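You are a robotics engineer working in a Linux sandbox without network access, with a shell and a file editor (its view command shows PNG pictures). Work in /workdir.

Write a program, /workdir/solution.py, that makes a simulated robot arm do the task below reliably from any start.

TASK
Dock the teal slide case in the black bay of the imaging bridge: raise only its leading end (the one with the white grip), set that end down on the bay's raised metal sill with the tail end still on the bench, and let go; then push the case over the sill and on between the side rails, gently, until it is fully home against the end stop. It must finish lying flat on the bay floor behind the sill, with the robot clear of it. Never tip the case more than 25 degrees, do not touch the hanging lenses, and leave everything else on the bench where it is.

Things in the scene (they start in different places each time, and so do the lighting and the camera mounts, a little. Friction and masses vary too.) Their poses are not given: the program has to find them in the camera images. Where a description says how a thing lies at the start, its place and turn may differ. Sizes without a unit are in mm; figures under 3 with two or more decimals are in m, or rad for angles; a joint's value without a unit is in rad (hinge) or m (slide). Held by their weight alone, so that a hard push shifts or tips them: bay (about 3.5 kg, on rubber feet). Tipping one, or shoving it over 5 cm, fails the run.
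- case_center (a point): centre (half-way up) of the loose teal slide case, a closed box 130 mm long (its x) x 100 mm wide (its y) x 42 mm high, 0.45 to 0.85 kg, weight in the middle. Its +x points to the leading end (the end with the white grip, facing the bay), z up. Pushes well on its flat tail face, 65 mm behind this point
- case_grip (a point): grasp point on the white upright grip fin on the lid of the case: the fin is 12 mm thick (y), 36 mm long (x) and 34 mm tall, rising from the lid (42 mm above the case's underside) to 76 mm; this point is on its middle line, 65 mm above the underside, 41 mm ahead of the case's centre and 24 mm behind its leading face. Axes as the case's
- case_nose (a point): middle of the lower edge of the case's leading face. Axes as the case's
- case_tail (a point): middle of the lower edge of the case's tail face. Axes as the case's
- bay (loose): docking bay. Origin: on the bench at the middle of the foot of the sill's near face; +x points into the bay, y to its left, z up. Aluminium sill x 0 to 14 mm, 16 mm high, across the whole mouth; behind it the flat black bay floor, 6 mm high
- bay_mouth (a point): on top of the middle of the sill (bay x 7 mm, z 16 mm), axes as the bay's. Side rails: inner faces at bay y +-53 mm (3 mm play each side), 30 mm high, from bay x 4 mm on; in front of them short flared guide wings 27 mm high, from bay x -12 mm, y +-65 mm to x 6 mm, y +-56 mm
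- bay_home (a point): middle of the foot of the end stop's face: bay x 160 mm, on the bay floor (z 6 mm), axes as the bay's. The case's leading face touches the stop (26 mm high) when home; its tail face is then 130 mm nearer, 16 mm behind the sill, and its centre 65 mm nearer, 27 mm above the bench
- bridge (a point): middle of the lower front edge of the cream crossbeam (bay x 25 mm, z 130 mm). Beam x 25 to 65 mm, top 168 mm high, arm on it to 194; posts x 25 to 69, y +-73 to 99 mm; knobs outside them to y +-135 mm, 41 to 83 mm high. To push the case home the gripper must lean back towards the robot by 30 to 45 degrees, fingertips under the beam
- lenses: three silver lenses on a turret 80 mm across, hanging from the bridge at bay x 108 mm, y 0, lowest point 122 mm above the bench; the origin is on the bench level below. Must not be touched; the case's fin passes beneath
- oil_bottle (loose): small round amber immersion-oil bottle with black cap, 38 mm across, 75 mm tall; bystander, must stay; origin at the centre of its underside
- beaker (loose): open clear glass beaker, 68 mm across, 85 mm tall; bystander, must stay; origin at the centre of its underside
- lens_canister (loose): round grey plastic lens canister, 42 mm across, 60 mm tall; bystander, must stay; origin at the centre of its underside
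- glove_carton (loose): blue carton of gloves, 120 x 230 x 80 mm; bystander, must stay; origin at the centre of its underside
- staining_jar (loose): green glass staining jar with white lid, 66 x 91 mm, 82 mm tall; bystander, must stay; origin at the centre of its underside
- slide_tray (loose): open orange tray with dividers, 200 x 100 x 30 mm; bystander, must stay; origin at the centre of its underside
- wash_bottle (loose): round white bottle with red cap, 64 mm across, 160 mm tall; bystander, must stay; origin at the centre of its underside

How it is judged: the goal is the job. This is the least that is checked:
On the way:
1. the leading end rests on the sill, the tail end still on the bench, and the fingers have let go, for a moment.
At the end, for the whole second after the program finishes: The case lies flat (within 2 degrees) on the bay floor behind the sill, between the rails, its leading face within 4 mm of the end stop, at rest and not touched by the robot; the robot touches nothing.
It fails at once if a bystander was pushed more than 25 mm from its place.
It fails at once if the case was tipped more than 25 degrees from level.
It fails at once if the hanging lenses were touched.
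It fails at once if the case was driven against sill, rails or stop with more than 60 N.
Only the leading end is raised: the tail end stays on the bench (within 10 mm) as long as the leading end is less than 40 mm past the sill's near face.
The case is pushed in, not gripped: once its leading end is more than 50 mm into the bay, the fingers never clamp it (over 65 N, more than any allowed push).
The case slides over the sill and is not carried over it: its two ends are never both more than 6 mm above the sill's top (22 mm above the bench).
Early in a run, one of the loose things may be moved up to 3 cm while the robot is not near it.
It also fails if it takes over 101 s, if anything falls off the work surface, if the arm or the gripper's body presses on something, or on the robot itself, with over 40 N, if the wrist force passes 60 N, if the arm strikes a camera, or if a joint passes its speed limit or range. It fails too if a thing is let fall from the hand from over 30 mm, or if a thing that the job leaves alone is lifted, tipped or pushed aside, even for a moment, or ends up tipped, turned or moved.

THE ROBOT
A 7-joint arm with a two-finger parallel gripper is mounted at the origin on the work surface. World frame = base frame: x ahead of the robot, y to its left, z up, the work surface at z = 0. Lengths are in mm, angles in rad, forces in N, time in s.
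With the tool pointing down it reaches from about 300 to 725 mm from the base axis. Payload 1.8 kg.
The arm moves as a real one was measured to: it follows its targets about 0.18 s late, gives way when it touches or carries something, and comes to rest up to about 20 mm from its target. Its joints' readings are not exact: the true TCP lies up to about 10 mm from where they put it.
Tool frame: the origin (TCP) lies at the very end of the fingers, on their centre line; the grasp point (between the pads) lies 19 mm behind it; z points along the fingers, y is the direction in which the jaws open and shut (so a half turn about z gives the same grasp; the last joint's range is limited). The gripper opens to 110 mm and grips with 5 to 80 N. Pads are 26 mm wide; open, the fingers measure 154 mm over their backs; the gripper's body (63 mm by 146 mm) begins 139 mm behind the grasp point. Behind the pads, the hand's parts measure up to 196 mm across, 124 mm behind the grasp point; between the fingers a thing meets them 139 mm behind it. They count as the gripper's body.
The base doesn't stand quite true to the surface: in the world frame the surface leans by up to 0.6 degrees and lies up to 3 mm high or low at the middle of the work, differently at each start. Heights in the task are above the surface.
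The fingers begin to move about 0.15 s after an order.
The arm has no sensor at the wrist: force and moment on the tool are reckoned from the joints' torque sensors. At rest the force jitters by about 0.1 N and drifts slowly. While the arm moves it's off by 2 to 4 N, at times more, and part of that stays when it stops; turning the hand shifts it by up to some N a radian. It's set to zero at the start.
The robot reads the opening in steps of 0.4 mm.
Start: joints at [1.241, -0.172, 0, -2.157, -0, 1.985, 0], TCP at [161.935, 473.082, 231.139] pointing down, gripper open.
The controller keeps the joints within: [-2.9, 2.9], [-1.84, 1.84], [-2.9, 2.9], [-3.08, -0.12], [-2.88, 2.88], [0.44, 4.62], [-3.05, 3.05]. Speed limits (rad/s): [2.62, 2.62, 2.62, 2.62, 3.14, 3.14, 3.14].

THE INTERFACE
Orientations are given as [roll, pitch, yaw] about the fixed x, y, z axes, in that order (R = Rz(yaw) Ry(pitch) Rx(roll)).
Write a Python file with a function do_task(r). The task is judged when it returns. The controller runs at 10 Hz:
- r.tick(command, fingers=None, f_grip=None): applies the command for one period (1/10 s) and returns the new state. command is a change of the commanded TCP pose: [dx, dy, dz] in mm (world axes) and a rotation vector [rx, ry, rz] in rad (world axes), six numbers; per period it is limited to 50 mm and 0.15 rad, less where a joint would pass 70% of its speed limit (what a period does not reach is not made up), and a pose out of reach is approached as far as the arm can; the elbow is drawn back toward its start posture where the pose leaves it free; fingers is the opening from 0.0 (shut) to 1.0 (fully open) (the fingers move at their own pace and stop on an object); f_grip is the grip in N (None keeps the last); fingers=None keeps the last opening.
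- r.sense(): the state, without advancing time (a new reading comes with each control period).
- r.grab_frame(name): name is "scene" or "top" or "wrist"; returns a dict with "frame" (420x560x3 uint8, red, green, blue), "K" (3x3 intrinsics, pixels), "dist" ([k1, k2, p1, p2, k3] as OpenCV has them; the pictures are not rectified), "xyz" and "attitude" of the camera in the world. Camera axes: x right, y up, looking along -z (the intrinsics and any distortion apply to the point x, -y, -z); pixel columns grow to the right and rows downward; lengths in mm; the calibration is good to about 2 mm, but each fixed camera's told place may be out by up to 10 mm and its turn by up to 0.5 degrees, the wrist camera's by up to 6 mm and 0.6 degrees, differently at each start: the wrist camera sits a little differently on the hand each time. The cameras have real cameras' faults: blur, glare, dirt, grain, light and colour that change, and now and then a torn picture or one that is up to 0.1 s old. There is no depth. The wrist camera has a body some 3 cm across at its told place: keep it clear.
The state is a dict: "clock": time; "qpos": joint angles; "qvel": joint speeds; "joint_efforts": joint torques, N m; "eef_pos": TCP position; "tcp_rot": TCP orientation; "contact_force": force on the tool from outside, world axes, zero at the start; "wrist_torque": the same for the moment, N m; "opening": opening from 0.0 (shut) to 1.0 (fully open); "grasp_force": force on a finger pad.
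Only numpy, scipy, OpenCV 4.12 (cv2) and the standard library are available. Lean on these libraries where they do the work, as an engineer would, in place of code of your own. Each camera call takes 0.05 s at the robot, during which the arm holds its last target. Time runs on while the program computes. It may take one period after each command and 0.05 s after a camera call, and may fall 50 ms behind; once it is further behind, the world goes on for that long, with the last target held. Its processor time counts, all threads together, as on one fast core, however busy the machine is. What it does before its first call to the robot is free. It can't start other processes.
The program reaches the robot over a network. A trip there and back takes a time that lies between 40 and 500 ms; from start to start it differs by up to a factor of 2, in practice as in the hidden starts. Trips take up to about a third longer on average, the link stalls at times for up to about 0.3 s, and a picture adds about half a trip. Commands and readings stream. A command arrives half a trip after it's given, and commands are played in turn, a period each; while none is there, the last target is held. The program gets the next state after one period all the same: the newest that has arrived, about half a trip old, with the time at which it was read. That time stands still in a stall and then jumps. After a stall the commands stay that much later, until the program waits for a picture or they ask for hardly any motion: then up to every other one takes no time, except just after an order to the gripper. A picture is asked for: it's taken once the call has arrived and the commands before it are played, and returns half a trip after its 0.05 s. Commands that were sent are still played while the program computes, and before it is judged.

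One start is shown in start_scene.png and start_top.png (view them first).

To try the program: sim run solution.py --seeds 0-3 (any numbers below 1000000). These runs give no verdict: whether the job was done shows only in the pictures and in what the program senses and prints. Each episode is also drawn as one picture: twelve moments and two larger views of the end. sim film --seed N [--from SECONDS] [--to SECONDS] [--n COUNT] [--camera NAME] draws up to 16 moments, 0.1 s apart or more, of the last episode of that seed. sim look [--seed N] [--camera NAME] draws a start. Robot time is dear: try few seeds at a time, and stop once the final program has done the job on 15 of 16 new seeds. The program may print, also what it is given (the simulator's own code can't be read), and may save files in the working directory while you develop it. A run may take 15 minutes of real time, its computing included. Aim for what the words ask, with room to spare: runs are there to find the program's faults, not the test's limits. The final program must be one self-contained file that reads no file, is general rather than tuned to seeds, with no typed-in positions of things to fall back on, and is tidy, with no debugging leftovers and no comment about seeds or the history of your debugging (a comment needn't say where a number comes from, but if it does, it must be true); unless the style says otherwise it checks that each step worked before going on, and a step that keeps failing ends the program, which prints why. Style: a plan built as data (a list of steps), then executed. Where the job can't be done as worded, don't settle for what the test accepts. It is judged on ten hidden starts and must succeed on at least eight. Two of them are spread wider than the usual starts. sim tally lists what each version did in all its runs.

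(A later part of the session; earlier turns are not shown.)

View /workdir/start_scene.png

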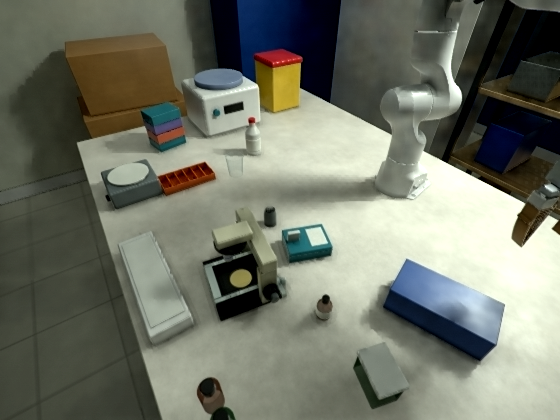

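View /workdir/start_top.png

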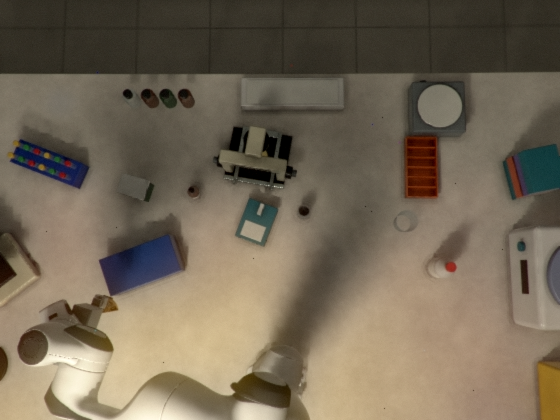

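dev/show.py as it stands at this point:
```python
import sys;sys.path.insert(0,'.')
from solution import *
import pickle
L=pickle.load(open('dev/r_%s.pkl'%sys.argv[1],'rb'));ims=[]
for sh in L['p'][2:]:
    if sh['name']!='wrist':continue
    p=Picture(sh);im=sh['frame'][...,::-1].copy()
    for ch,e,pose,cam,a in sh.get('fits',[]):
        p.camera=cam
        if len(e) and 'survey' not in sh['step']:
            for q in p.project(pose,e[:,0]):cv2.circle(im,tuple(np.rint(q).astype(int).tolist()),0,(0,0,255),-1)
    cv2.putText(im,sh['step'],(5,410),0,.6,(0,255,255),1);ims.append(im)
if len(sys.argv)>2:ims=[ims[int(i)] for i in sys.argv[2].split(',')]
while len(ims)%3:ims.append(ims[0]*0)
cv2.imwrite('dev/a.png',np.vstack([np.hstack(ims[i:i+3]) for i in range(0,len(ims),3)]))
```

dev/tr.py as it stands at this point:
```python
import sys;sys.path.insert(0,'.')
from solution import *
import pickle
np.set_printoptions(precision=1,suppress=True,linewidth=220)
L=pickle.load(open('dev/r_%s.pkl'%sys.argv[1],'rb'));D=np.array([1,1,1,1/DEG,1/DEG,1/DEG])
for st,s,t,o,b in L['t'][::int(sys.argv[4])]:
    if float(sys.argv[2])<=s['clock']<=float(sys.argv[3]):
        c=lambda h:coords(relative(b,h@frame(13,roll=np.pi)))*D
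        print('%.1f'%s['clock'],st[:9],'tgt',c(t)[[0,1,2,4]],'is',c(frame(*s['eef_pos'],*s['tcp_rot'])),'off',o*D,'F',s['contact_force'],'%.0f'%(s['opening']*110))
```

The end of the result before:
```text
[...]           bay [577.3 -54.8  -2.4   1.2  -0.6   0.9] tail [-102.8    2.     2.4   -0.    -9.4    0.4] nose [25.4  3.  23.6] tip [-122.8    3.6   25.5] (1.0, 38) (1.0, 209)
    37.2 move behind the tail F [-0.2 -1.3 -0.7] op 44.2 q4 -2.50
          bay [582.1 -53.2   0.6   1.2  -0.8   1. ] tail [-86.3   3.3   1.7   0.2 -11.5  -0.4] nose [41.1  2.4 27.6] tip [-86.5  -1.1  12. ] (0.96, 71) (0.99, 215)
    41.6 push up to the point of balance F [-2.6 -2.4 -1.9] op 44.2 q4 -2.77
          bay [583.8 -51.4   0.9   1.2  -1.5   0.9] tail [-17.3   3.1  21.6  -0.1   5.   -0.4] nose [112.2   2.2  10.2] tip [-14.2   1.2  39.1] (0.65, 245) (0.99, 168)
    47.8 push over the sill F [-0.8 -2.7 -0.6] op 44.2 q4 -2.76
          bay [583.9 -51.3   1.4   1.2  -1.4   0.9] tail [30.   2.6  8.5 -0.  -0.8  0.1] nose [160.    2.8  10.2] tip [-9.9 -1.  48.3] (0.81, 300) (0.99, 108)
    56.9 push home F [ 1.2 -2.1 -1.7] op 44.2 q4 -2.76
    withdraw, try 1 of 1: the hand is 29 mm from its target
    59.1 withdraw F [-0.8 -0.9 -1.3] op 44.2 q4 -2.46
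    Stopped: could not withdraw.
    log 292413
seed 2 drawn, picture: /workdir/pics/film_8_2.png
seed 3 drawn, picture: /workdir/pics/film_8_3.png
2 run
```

```bash
cd /workdir; python3 dev/show.py 292413 3,6,7,8,9,10,11,12; sed -i "s/'%.0f'%(s\['opening'\]\*110))/np.array2string(s['qpos'],precision=2))/" dev/tr.py; python3 dev/tr.py 292413 14 61 4
```

View /workdir/dev/a.png

View /workdir/pics/film_8_3.png

```text
14.0 grip the  tgt [-70.7 -16.8  58.1 -17.6] is [-69.2 -16.9  60.3  -0.4 -17.3 -13.4] off [ 4.2  0.7  1.6  0.3 -0.8 -0.6] F [-0.6 -1.4 -0.8] [-0.1  -0.09 -0.05 -2.72 -0.12  2.96  0.2 ]
14.9 raise the tgt [-71.2 -16.7  59.6 -18.5] is [-69.1 -17.   60.3  -0.4 -17.4 -13.5] off [ 4.   0.7  1.3  0.3 -0.8 -0.5] F [-0.6 -1.3 -1.4] [-0.11 -0.09 -0.04 -2.72 -0.12  2.96  0.2 ]
15.3 raise the tgt [-73.3 -16.5  65.5 -22.5] is [-68.6 -17.   60.4  -0.3 -17.8 -13.5] off [ 3.6  0.8  0.8  0.3 -0.9 -0.2] F [-2.  -1.2  1.2] [-0.11 -0.09 -0.04 -2.73 -0.12  2.97  0.2 ]
15.7 raise the tgt [-77.3 -15.6  72.6 -26. ] is [-66.4 -16.6  61.5   0.2 -21.4 -13.3] off [ 2.5  0.8  0.6  0.2 -0.9 -0.1] F [ 1.3 -1.5  1.2] [-0.16 -0.09  0.   -2.78 -0.15  3.09  0.22]
16.1 raise the tgt [-81.8 -14.5  79.4 -29.5] is [-68.  -15.5  65.5   0.4 -24.9 -13.3] off [ 0.7  0.7  1.1  0.2 -0.6 -0.2] F [ 0.5 -2.8  0.6] [-0.31 -0.1   0.13 -2.84 -0.25  3.2   0.3 ]
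16.5 bring it  tgt [-80.7 -13.6  81.1 -30.3] is [-73.2 -13.4  74.3   0.5 -28.4 -13. ] off [-1.1  0.4  1.6  0.2 -0.2 -0.3] F [ 0.6 -1.9 -0.1] [-0.49 -0.14  0.3  -2.9  -0.26  3.3   0.31]
16.9 bring it  tgt [-71.7 -10.7  81.1 -30.3] is [-77.7 -12.6  78.7   0.3 -29.7 -12.8] off [-1.9  0.2  2.3  0.1 -0.3 -0.2] F [ 0.  -1.1 -0.6] [-0.53 -0.16  0.35 -2.93 -0.26  3.33  0.31]
17.3 bring it  tgt [-62.7  -7.8  81.1 -30.3] is [-78.5 -12.7  79.7  -0.2 -29.8 -10.7] off [-2.   0.2  2.9  0.1 -0.5 -0.2] F [ 0.5 -0.1 -1.3] [-0.47 -0.16  0.26 -2.93 -0.32  3.33  0.31]
17.7 bring it  tgt [-53.8  -4.9  81.1 -30.3] is [-78.4 -10.4  79.6  -0.5 -29.7  -8. ] off [-1.1  0.3  3.2  0.3 -0.6 -0.7] F [-0.2 -0.5 -1.4] [-0.37 -0.15  0.12 -2.93 -0.44  3.33  0.34]
18.1 bring it  tgt [-44.9  -2.   81.1 -30.3] is [-71.5  -8.   78.6  -0.4 -29.7  -5.6] off [ 0.4  0.2  3.8  0.4 -0.9 -1.4] F [-1.  -2.3 -0.9] [-0.24 -0.12 -0.05 -2.89 -0.58  3.33  0.39]
18.5 bring it  tgt [-40.4  -0.6  81.1 -30.3] is [-61.7  -5.3  79.1  -0.1 -29.9  -3.7] off [ 1.5  0.1  4.3  0.5 -1.  -1.9] F [-0.7 -2.7 -2.5] [-0.06 -0.09 -0.28 -2.84 -0.78  3.33  0.52]
18.9 bring it  tgt [-40.4  -0.6  81.1 -30.3] is [-52.8  -4.4  79.3   0.  -30.1  -2.7] off [ 1.5  0.1  4.3  0.5 -1.  -1.9] F [-1.1 -1.4 -1.9] [ 0.14 -0.05 -0.52 -2.77 -1.01  3.33  0.7 ]
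19.3 bring it  tgt [-40.4  -0.6  81.1 -30.3] is [-50.8  -4.   78.7  -0.1 -30.   -2.5] off [ 1.5  0.1  4.3  0.5 -1.  -1.9] F [-1.6 -1.9 -1.4] [ 0.16 -0.05 -0.53 -2.76 -1.02  3.33  0.71]
19.7 bring it  tgt [-40.4  -0.6  81.1 -30.3] is [-50.8  -4.   78.6  -0.1 -30.   -2.5] off [10.9  2.9  6.7  0.7 -1.3 -0.2] F [-1.5 -1.9 -1.3] [ 0.17 -0.05 -0.54 -2.76 -1.02  3.33  0.71]
20.1 bring it  tgt [-40.4  -0.6  81.1 -30.3] is [-43.6  -1.2  81.8  -0.  -30.6  -2. ] off [10.9  2.9  6.7  0.7 -1.3 -0.2] F [-1.5 -1.8 -2.7] [ 0.2  -0.02 -0.6  -2.7  -1.23  3.34  0.9 ]
20.5 bring it  tgt [-40.4  -0.6  81.1 -30.3] is [-42.2  -0.4  80.7  -0.2 -30.5  -1.7] off [10.9  2.9  6.7  0.7 -1.3 -0.2] F [-2.7 -1.6 -2.2] [ 0.14 -0.01 -0.53 -2.7  -1.23  3.35  0.91]
21.5 line it u tgt [-39.1  -3.4  82.5 -30.8] is [-39.7  -3.6  82.6  -0.9 -30.8  -1.6] off [12.7  2.5  7.   1.  -1.1  1. ] F [-2.2 -1.8 -2.1] [ 0.01 -0.01 -0.4  -2.7  -1.23  3.35  0.91]
21.9 line it u tgt [-32.6  -1.4  81.3 -30.8] is [-39.7  -3.5  82.6  -0.9 -30.8  -1.6] off [12.7  2.5  7.   1.  -1.1  1. ] F [-2.2 -2.  -2.1] [ 0.01 -0.01 -0.4  -2.7  -1.24  3.35  0.91]
22.3 line it u tgt [-27.3   0.3  80.3 -30.8] is [-36.1  -1.7  82.4  -1.  -30.9  -0.9] off [12.8  2.4  6.9  1.  -1.1  0.9] F [-1.4 -0.9 -1.7] [-0.05  0.   -0.35 -2.66 -1.33  3.36  1.  ]
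22.7 line it u tgt [-27.3   0.3  80.3 -30.8] is [-28.3   0.2  81.5  -1.  -31.1   0.1] off [12.8  2.4  6.9  1.  -1.1  0.9] F [-1.5 -1.7 -1.3] [-0.12  0.03 -0.27 -2.62 -1.41  3.37  1.07]
23.7 line it u tgt [-23.9   0.3  81.  -31.3] is [-25.6   0.3  81.6  -1.  -31.3   0. ] off [11.7  2.3  6.5  1.  -0.9  1.1] F [-0.7 -1.2 -1.4] [-0.22  0.04 -0.17 -2.61 -1.42  3.37  1.07]
24.1 line it u tgt [-22.2   0.3  80.4 -31.3] is [-25.3   0.4  81.6  -0.9 -31.3   0. ] off [11.7  2.3  6.5  1.  -0.9  1.1] F [-0.7 -1.2 -1.4] [-0.23  0.04 -0.16 -2.61 -1.42  3.37  1.07]
24.5 line it u tgt [-22.2   0.3  80.4 -31.3] is [-22.3   0.7  81.   -0.9 -31.3   0.2] off [11.7  2.3  6.5  1.  -0.9  1.1] F [-1.4 -1.1 -1. ] [-0.28  0.05 -0.12 -2.6  -1.42  3.37  1.07]
25.5 move it o tgt [-16.1   0.4  81.2 -31.3] is [-22.    0.6  81.3  -0.7 -31.4   0. ] off [11.6  1.8  5.8  0.8 -0.8  1.3] F [-1.7 -0.9 -1.2] [-0.33  0.05 -0.06 -2.6  -1.42  3.37  1.07]
25.9 move it o tgt [ -8.1   0.1  81.2 -31.3] is [-19.9   1.6  81.6  -0.8 -31.4   0.5] off [11.6  1.8  5.7  0.8 -0.8  1.2] F [-1.5 -1.4 -1. ] [-0.36  0.06 -0.03 -2.58 -1.47  3.37  1.12]
26.3 move it o tgt [ -6.1   0.1  81.2 -31.3] is [-12.7   1.3  81.9  -0.6 -31.5   0.4] off [11.6  1.6  5.7  0.8 -0.8  1.2] F [-1.6 -0.6 -2.1] [-0.38  0.09 -0.01 -2.51 -1.63  3.37  1.29]
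26.7 move it o tgt [ -6.1   0.1  81.2 -31.3] is [ -5.7   0.1  81.5  -0.7 -31.6   0.3] off [11.6  1.6  5.7  0.8 -0.8  1.2] F [-0.8 -0.8 -1.4] [-0.34  0.11 -0.05 -2.47 -1.7   3.37  1.37]
27.7 set it do tgt [ -2.2   0.2  78.6 -30.1] is [ -4.6   0.3  81.8  -1.1 -31.7   0.7] off [10.9  1.7  5.7  0.9 -0.6  0.7] F [-0.9 -1.4 -1.1] [-0.28  0.11 -0.1  -2.47 -1.7   3.37  1.37]
28.1 set it do tgt [  0.9   0.2  74.4 -27.9] is [ -6.8  -0.7  82.8  -0.6 -31.1  -0. ] off [11.2  1.7  5.5  0.9 -0.6  0.8] F [-1.5 -2.5 -2.5] [-0.1   0.13 -0.27 -2.39 -1.98  3.4   1.69]
28.5 set it do tgt [  3.7   0.2  70.4 -25.9] is [ -0.2   0.2  77.8  -0.5 -29.2   0.1] off [11.5  1.9  5.3  0.8 -0.7  0.9] F [-2.6 -1.5  0.5] [ 0.16  0.2  -0.51 -2.28 -2.16  3.47  1.93]
28.9 set it do tgt [  3.9   0.2  70.1 -25.7] is [  6.2   1.5  78.1  -0.2 -27.8   0.3] off [11.5  1.9  5.3  0.8 -0.7  0.9] F [-2.3 -1.7  0.5] [ 0.31  0.26 -0.65 -2.21 -2.2   3.54  2.01]
29.3 let go tgt [  3.9   0.2  70.1 -25.7] is [  8.2   1.8  78.2  -0.6 -27.2   1. ] off [11.5  1.9  5.3  0.8 -0.7  0.9] F [-2.6 -1.   1.2] [ 0.37  0.28 -0.71 -2.18 -2.2   3.57  2.02]
29.7 let go tgt [  3.9   0.2  70.1 -25.7] is [ 10.1   0.3  75.7  -0.8 -27.1   0.3] off [11.5  1.9  5.3  0.8 -0.7  0.9] F [ 0.7 -0.8  0. ] [ 0.41  0.3  -0.75 -2.18 -2.18  3.57  2.02]
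30.1 let go tgt [  3.9   0.2  70.1 -25.7] is [ 11.1   0.2  75.5  -0.6 -27.   -0.4] off [11.5  1.9  5.3  0.8 -0.7  0.9] F [ 0.3 -0.9  0.5] [ 0.44  0.31 -0.78 -2.18 -2.16  3.58  2.02]
31.0 move behi tgt [  6.4   1.3  76.9 -26.2] is [ 14.9   1.   76.8  -0.5 -27.5  -0.3] off [11.5  1.9  5.3  0.8 -0.7  0.9] F [-0.1 -1.2  0.1] [ 0.47  0.32 -0.83 -2.18 -2.13  3.59  2.  ]
31.4 move behi tgt [  6.6   2.  109.4 -26.2] is [ 14.2   1.2  78.4  -0.4 -27.5  -0.3] off [11.5  1.9  5.3  0.8 -0.7  0.9] F [-0.  -0.9 -0.8] [ 0.48  0.32 -0.84 -2.18 -2.13  3.59  2.  ]
31.8 move behi tgt [-27.3   1.4 108.2 -24.8] is [ 13.7   1.6  99.6  -0.3 -27.3   0.5] off [11.5  1.9  5.3  0.8 -0.7  0.9] F [-0.3 -2.3 -1.4] [ 0.59  0.32 -0.96 -2.14 -2.19  3.66  2.06]
32.2 move behi tgt [-64.9   0.7 102.7 -23.3] is [  1.   -1.1 112.   -1.5 -26.3   1.3] off [11.5  1.9  5.3  0.8 -0.7  0.9] F [ 0.9 -0.3 -1.7] [ 0.7   0.3  -1.06 -2.14 -2.29  3.68  2.16]
32.6 move behi tgt [-102.5    0.    97.3  -21.7] is [-43.6  -2.  107.1  -0.8 -23.5   1.1] off [11.5  1.9  5.3  0.8 -0.7  0.9] F [ 0.1 -2.4 -1. ] [ 0.81  0.23 -1.17 -2.22 -2.41  3.68  2.22]
33.0 move behi tgt [-121.1   -0.    71.7  -19.3] is [-86.2  -6.7 104.1  -1.2 -21.4   0.8] off [11.5  1.9  5.3  0.8 -0.7  0.9] F [-0.2 -0.9  0. ] [ 1.    0.12 -1.32 -2.29 -2.65  3.65  2.43]
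33.4 move behi tgt [-124.3   -0.    63.8  -18.8] is [-107.2    6.6   89.2    1.3  -20.6   -0.2] off [11.4  1.7  5.2  0.7 -0.8  0.9] F [-0.  -2.9 -0.7] [ 1.03  0.07 -1.34 -2.36 -2.64  3.62  2.41]
33.8 move behi tgt [-124.3    0.    47.6  -18.8] is [-114.9    5.6   77.9    1.5  -19.9   -0.5] off [11.1 -0.1  5.2  0.3 -0.9  0.8] F [ 0.3 -1.  -1.1] [ 0.96  0.1  -1.3  -2.39 -2.57  3.61  2.32]
34.2 move behi tgt [-124.3    0.    30.5  -18.8] is [-112.9    5.8   65.7    1.1  -20.2   -0.3] off [ 9.9 -1.9  5.7 -0.  -0.8  0.8] F [ 0.5 -1.4 -0.1] [ 0.87  0.12 -1.24 -2.42 -2.46  3.59  2.2 ]
34.6 move behi tgt [-124.3   -0.    24.   -18.8] is [-114.     3.3   47.9    0.6  -20.1   -0.1] off [ 7.7 -3.   5.9 -0.2 -0.5  0.8] F [ 0.3 -1.2 -1.5] [ 0.76  0.16 -1.15 -2.45 -2.32  3.56  2.04]
35.0 move behi tgt [-124.3   -0.    24.   -18.8] is [-118.5    0.7   35.9    0.3  -19.5   -0.1] off [ 7.7 -3.   5.9 -0.2 -0.5  0.8] F [-0.1 -2.3 -1.4] [ 0.7   0.18 -1.1  -2.48 -2.24  3.54  1.95]
35.4 move behi tgt [-124.3   -0.    24.   -18.8] is [-117.9    0.9   35.6    0.3  -19.5   -0.1] off [ 2.1 -3.6 -4.4 -0.4  0.1  0.9] F [-0.3 -1.8 -0.7] [ 0.7   0.18 -1.1  -2.48 -2.24  3.54  1.95]
35.8 move behi tgt [-124.3   -0.    24.   -18.8] is [-117.2    1.7   34.1    0.2  -19.6   -0. ] off [ 2.1 -3.6 -4.4 -0.4  0.1  0.9] F [ 0.9 -1.4 -0.1] [ 0.69  0.19 -1.1  -2.48 -2.21  3.54  1.92]
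36.2 move behi tgt [-124.3   -0.    24.   -18.8] is [-124.3   -0.1   24.5   -0.   -18.8   -0. ] off [ 2.1 -3.6 -4.4 -0.4  0.1  0.9] F [-0.1 -1.6 -1.1] [ 0.67  0.2  -1.08 -2.5  -2.17  3.53  1.87]
36.6 move behi tgt [-124.3   -0.    24.   -18.8] is [-123.2    0.2   24.9    0.   -18.9   -0. ] off [ 2.1 -3.6 -4.4 -0.4  0.1  0.9] F [-0.2 -1.2 -0.9] [ 0.67  0.2  -1.08 -2.5  -2.16  3.53  1.86]
37.5 push up t tgt [-122.8    0.4   22.3  -19. ] is [-122.8    3.6   25.3    0.   -18.8   -0. ] off [ 1.8 -3.7 -4.6 -0.4  0.2  0.9] F [ 0.1 -1.2 -0.5] [ 0.67  0.2  -1.08 -2.51 -2.16  3.53  1.86]
37.9 push up t tgt [-115.3   -0.    22.   -20.1] is [-121.     3.2   24.7    0.   -19.1    0.1] off [ 1.3 -3.9 -4.7 -0.5  0.2  0.9] F [-0.7 -0.6 -0.7] [ 0.66  0.2  -1.08 -2.51 -2.13  3.53  1.82]
38.3 push up t tgt [-107.4   -0.    22.   -21.2] is [-116.8   -1.1   21.1   -0.1  -19.7    0.1] off [ 1.1 -4.  -5.  -0.4  0.2  0.8] F [-0.2 -2.5 -1. ] [ 0.59  0.2  -1.02 -2.53 -2.05  3.52  1.72]
38.7 push up t tgt [-99.6  -0.   22.  -22.3] is [-109.1   -1.2   17.8   -0.2  -20.5    0.1] off [ 1.  -3.8 -4.4 -0.4  0.1  0.8] F [ 0.7 -1.6 -0.8] [ 0.51  0.2  -0.95 -2.54 -1.96  3.5   1.63]
39.1 push up t tgt [-91.7  -0.   22.  -23.4] is [-101.3   -1.4   13.7   -0.1  -21.3    0.2] off [ 0.9 -3.4 -2.8 -0.4 -0.   0.8] F [-1.4 -1.1  1. ] [ 0.41  0.2  -0.86 -2.56 -1.84  3.48  1.49]
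39.5 push up t tgt [-83.9  -0.   22.  -24.5] is [-95.3  -0.4  12.1   0.3 -22.5   0.1] off [ 0.8 -3.2 -0.2 -0.4 -0.2  0.7] F [-3.  -1.1  0.8] [ 0.28  0.18 -0.73 -2.62 -1.65  3.45  1.28]
39.9 push up t tgt [-80.   -0.   22.  -25.1] is [-86.5  -0.   13.3   0.3 -24.   -0.1] off [ 0.8 -3.2  1.9 -0.4 -0.2  0.7] F [-4.1 -1.7  0.1] [ 0.17  0.15 -0.62 -2.69 -1.37  3.44  0.98]
40.3 push up t tgt [-80.   -0.   22.  -25.1] is [-82.5   0.2  14.    0.2 -24.8  -0.2] off [ 0.8 -3.2  1.9 -0.4 -0.2  0.7] F [-3.3 -2.1 -1.4] [ 0.1   0.14 -0.53 -2.74 -1.16  3.43  0.78]
40.7 push up t tgt [-80.   -0.   22.  -25.1] is [-82.2   0.2  14.3   0.3 -24.9  -0.3] off [ 0.8 -3.2  1.9 -0.4 -0.2  0.7] F [-3.2 -2.7 -1.5] [-0.01  0.13 -0.41 -2.75 -1.1   3.42  0.72]
41.7 push over tgt [-84.2  -1.3  19.8 -24.8] is [-86.5  -1.   12.3   0.6 -24.8  -0.5] off [ 0.9 -3.2  2.4 -0.5 -0.3  0.7] F [-2.7 -2.4 -1.8] [-0.19  0.11 -0.22 -2.77 -1.02  3.41  0.63]
42.1 push over tgt [-77.6   0.   22.1 -25.4] is [-86.5  -0.7  12.4   0.6 -24.8  -0.5] off [ 1.4 -3.4  4.4 -0.6 -0.3  0.8] F [-2.2 -2.8 -2.1] [-0.2   0.11 -0.22 -2.77 -1.02  3.41  0.63]
42.5 push over tgt [-70.3  -0.   25.6 -26.5] is [-84.    1.2  16.4   0.6 -25.1  -0.2] off [ 1.8 -4.   6.  -0.8 -0.3  0.7] F [-1.6 -1.2 -3.1] [-0.28  0.1  -0.13 -2.77 -1.02  3.4   0.63]
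42.9 push over tgt [-63.4  -0.   30.  -27.4] is [-74.4   0.   19.7   0.1 -25.8  -0.2] off [ 1.5 -4.3  7.  -0.9 -0.2  0.8] F [-2.9 -1.9 -3.1] [-0.28  0.1  -0.1  -2.77 -0.9   3.4   0.54]
43.3 push over tgt [-56.4   0.   34.4 -28.4] is [-67.4  -0.6  24.8  -0.2 -26.5  -0.2] off [ 1.2 -4.3  7.7 -0.9 -0.2  0.8] F [-3.3 -1.  -0.2] [-0.3   0.1  -0.06 -2.77 -0.85  3.4   0.5 ]
43.7 push over tgt [-49.2  -0.   38.2 -29.4] is [-60.6  -1.7  31.4  -0.5 -27.4  -0. ] off [ 0.9 -4.   8.1 -0.8 -0.3  0.9] F [-2.7 -1.2 -1. ] [-0.32  0.09 -0.03 -2.77 -0.8   3.4   0.47]
44.1 push over tgt [-41.3   0.   38.5 -30.6] is [-54.6  -2.6  36.3  -0.7 -28.1   0. ] off [ 0.8 -3.5  7.9 -0.6 -0.4  1. ] F [-1.9 -0.7 -1.7] [-0.33  0.08 -0.01 -2.77 -0.76  3.4   0.43]
44.5 push over tgt [-33.3   0.   38.5 -31.7] is [-44.7  -4.2  44.2  -0.8 -29.9   0.1] off [ 0.8 -2.6  7.3 -0.5 -0.5  1.1] F [-1.2 -1.9 -0.9] [-0.33  0.08  0.01 -2.78 -0.67  3.43  0.35]
44.9 push over tgt [-25.3   0.   38.5 -32.8] is [-39.1  -4.5  45.7  -0.7 -31.1  -0. ] off [ 0.8 -1.3  5.5 -0.3 -0.5  1.2] F [-1.9 -1.5 -1.2] [-0.33  0.1   0.02 -2.79 -0.59  3.46  0.29]
45.3 push over tgt [-17.4   0.   38.5 -34. ] is [-33.5  -3.   43.9  -0.2 -32.2  -0.2] off [ 0.8 -0.1  3.7 -0.2 -0.4  1.3] F [-1.2 -1.5 -1.1] [-0.33  0.12  0.03 -2.79 -0.53  3.5   0.24]
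45.7 push over tgt [ -9.3   0.   38.5 -34.9] is [-28.8  -0.8  42.    0.1 -33.2  -0.3] off [ 1.   0.5  2.4 -0.1 -0.3  1.3] F [-1.6 -1.3 -0.6] [-0.33  0.15  0.05 -2.79 -0.48  3.54  0.2 ]
46.1 push over tgt [ -5.    0.   38.5 -35. ] is [-21.7   0.8  40.4   0.2 -34.1  -0.2] off [ 1.1  0.6  1.8 -0.2 -0.1  1.4] F [-2.3 -2.9 -0.7] [-0.33  0.17  0.06 -2.78 -0.44  3.57  0.17]
46.5 push over tgt [ -5.    0.   38.5 -35. ] is [-14.1   3.1  39.2   0.4 -34.3  -0.1] off [ 1.1  0.6  1.8 -0.2 -0.1  1.4] F [-0.8 -2.6 -0.7] [-0.34  0.19  0.08 -2.76 -0.42  3.57  0.16]
46.9 push over tgt [ -5.    0.   38.5 -35. ] is [-13.3   3.   39.2   0.4 -34.4  -0.1] off [ 1.1  0.6  1.8 -0.2 -0.1  1.4] F [-0.7 -2.6 -0.5] [-0.35  0.19  0.09 -2.76 -0.41  3.57  0.15]
47.9 push home tgt [ -6.   -1.5  38.3 -34.4] is [-14.1   1.2  39.1   0.4 -33.7  -0. ] off [ 1.7  0.4  1.7 -0.2 -0.1  1.4] F [-0.8 -2.6 -0.6] [-0.38  0.19  0.12 -2.76 -0.4   3.57  0.14]
48.3 push home tgt [ -1.9   0.   38.5 -35. ] is [-14.    1.1  39.    0.3 -33.7  -0. ] off [ 3.9 -0.4  1.5 -0.3 -0.3  1.3] F [-0.9 -2.3 -0.4] [-0.38  0.2   0.12 -2.76 -0.4   3.57  0.14]
48.7 push home tgt [  3.6   0.   38.5 -35. ] is [-11.5   0.8  38.5   0.2 -34.1  -0.1] off [ 5.9 -1.1  1.4 -0.3 -0.5  1.3] F [-2.2 -0.9  0.2] [-0.38  0.2   0.13 -2.75 -0.37  3.58  0.11]
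49.1 push home tgt [  9.1   0.   38.5 -35. ] is [ -4.3   0.6  38.    0.2 -34.4  -0. ] off [ 6.7 -1.7  1.4 -0.4 -0.5  1.3] F [-0.8 -1.4 -1.1] [-0.38  0.22  0.14 -2.74 -0.35  3.58  0.1 ]
49.5 push home tgt [ 14.6   0.   38.5 -35. ] is [  2.9   0.9  37.7   0.2 -34.7  -0. ] off [ 6.7 -2.   1.5 -0.4 -0.6  1.3] F [-1.  -1.9 -0.7] [-0.38  0.24  0.14 -2.72 -0.34  3.58  0.1 ]
49.9 push home tgt [ 20.1   0.   38.5 -35. ] is [  8.7   1.   37.8   0.2 -34.9  -0. ] off [ 6.7 -2.2  1.7 -0.5 -0.7  1.3] F [-1.1 -2.4 -0.8] [-0.38  0.25  0.15 -2.7  -0.33  3.58  0.09]
50.3 push home tgt [ 25.6   0.   38.5 -35. ] is [ 14.7   1.1  38.6   0.2 -35.3  -0. ] off [ 6.7 -2.5  1.8 -0.5 -0.7  1.2] F [-1.8 -1.9 -1.6] [-0.38  0.26  0.15 -2.69 -0.32  3.58  0.08]
50.7 push home tgt [ 31.1   0.   38.5 -35. ] is [ 21.    1.2  39.9   0.2 -35.6  -0. ] off [ 6.7 -2.8  1.7 -0.6 -0.6  1.2] F [-1.7 -1.2 -1.4] [-0.38  0.26  0.16 -2.67 -0.31  3.58  0.08]
51.1 push home tgt [ 36.6   0.   38.5 -35. ] is [ 26.6   1.2  40.    0.2 -35.9  -0. ] off [ 6.7 -3.2  1.3 -0.7 -0.4  1.2] F [-1.5 -1.5 -0.5] [-0.38  0.27  0.16 -2.66 -0.3   3.58  0.07]
51.5 push home tgt [ 42.1   0.   38.5 -35. ] is [ 32.3   0.9  39.9   0.2 -35.7  -0. ] off [ 6.7 -3.5  1.  -0.7 -0.1  1.2] F [-3.  -0.9 -1.1] [-0.38  0.28  0.17 -2.64 -0.3   3.56  0.07]
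51.9 push home tgt [ 47.6   0.   38.5 -35. ] is [ 33.3   1.1  38.5   0.  -35.3   0. ] off [ 6.7 -3.8  0.7 -0.7  0.   1.1] F [-6.6 -1.4  1.4] [-0.38  0.28  0.17 -2.63 -0.29  3.55  0.07]
52.3 push home tgt [ 53.1   0.   38.5 -35. ] is [ 33.8   0.8  37.   -0.1 -34.7   0.1] off [ 7.1 -4.   0.9 -0.7  0.1  1.1] F [-9.6 -0.5  3.3] [-0.38  0.28  0.18 -2.63 -0.28  3.53  0.06]
52.7 push home tgt [ 34.1   0.6  36.  -34.4] is [ 34.2   0.5  35.7  -0.2 -34.3   0.1] off [0. 0. 0. 0. 0. 0.] F [-13.1  -1.1   5.8] [-0.38  0.28  0.18 -2.62 -0.28  3.52  0.06]
53.1 push home tgt [ 34.1   0.6  36.  -34.4] is [ 33.1   0.2  33.7  -0.1 -33.8  -0.3] off [0. 0. 0. 0. 0. 0.] F [-3.8 -2.   1.4] [-0.38  0.28  0.19 -2.62 -0.27  3.51  0.06]
53.5 push home tgt [ 34.1   0.6  36.  -34.4] is [ 31.8  -0.1  32.8   0.3 -33.7  -1.2] off [0. 0. 0. 0. 0. 0.] F [-0.8 -1.4 -0.3] [-0.38  0.28  0.19 -2.62 -0.25  3.51  0.06]
53.9 push home tgt [ 31.8  -0.1  32.8 -33.7] is [ 31.8  -0.1  32.8   0.3 -33.7  -1.2] off [0. 0. 0. 0. 0. 0.] F [-0.7 -1.3 -0.5] [-0.38  0.28  0.19 -2.62 -0.25  3.51  0.06]
54.3 push home tgt [ 31.8  -0.1  32.8 -33.7] is [ 31.7  -0.8  32.5   0.5 -33.7  -1.9] off [0. 0. 0. 0. 0. 0.] F [-0.4 -1.5  1.1] [-0.38  0.28  0.19 -2.62 -0.23  3.51  0.06]
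54.7 push home tgt [ 28.8  -0.1  34.2 -34. ] is [ 31.7  -0.8  32.4   0.6 -33.7  -2.1] off [ 0.   0.1  0.  -0.  -0.   0.1] F [-0.6 -1.4  1.3] [-0.38  0.28  0.19 -2.62 -0.23  3.51  0.06]
55.1 push home tgt [ 13.6  -0.   41.3 -34.9] is [ 31.5  -0.7  32.3   0.6 -33.7  -2.1] off [ 0.   0.2  0.1 -0.1 -0.   0.3] F [ 0.  -1.7  1.2] [-0.38  0.28  0.19 -2.62 -0.23  3.51  0.06]
55.5 push home tgt [ -2.9  -0.   48.8 -34.7] is [ 23.5   2.1  32.9   0.9 -34.6  -1.9] off [ 0.2  0.   0.4 -0.2  0.   0.5] F [-0.6 -1.6  0.1] [-0.39  0.28  0.19 -2.66 -0.24  3.56  0.06]
55.9 push home tgt [-13.3  -0.   53.5 -34.5] is [  5.2  -0.6  36.9  -0.1 -34.2  -0.2] off [ 0.9 -0.4  1.9 -0.4 -0.1  0.8] F [ 1.1 -1.1 -0.8] [-0.42  0.24  0.2  -2.71 -0.29  3.56  0.06]
56.3 push home tgt [-13.3  -0.   53.5 -34.5] is [ -7.6  -1.2  46.5  -0.6 -34.4   0.7] off [ 0.9 -0.4  1.9 -0.4 -0.1  0.8] F [ 0.7 -2.6 -2.6] [-0.45  0.18  0.2  -2.75 -0.34  3.56  0.08]
57.2 withdraw tgt [-22.5  -0.1  69.4 -33.3] is [-10.   -0.8  48.3  -0.6 -34.5   0.8] off [ 0.9 -0.4  1.9 -0.4 -0.1  0.8] F [ 1.2 -2.2 -1.6] [-0.45  0.17  0.2  -2.76 -0.35  3.56  0.09]
57.6 withdraw tgt [-40.8  -0.  102.1 -30.6] is [-12.4   6.2  57.5   0.8 -34.5   0.6] off [ 0.9 -0.4  1.9 -0.4 -0.1  0.8] F [ 1.  -3.2 -1.8] [-0.49  0.14  0.22 -2.76 -0.49  3.54  0.2 ]
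58.0 withdraw tgt [-50.   -0.  118.5 -29.3] is [-34.1  23.8  85.7   2.8 -32.4   0.4] off [ 0.9 -0.4  1.9 -0.4 -0.1  0.8] F [-0.3 -2.1 -0.9] [-0.63  0.03  0.23 -2.68 -1.27  3.44  0.91]
58.5 withdraw tgt [-50.   -0.  118.5 -29.3] is [-43.8  23.2  98.6   2.5 -30.8   0.1] off [ 0.9 -0.4  1.9 -0.4 -0.1  0.8] F [-0.1 -1.5 -1.9] [-0.61  0.02  0.23 -2.5  -2.    3.43  1.68]
58.9 withdraw tgt [-50.   -0.  118.5 -29.3] is [-37.2  23.1 105.1   2.  -31.3   0.4] off [ 0.9 -0.4  1.9 -0.4 -0.1  0.8] F [-1.4 -1.2 -1.9] [-0.57  0.02  0.2  -2.46 -2.08  3.43  1.77]
```

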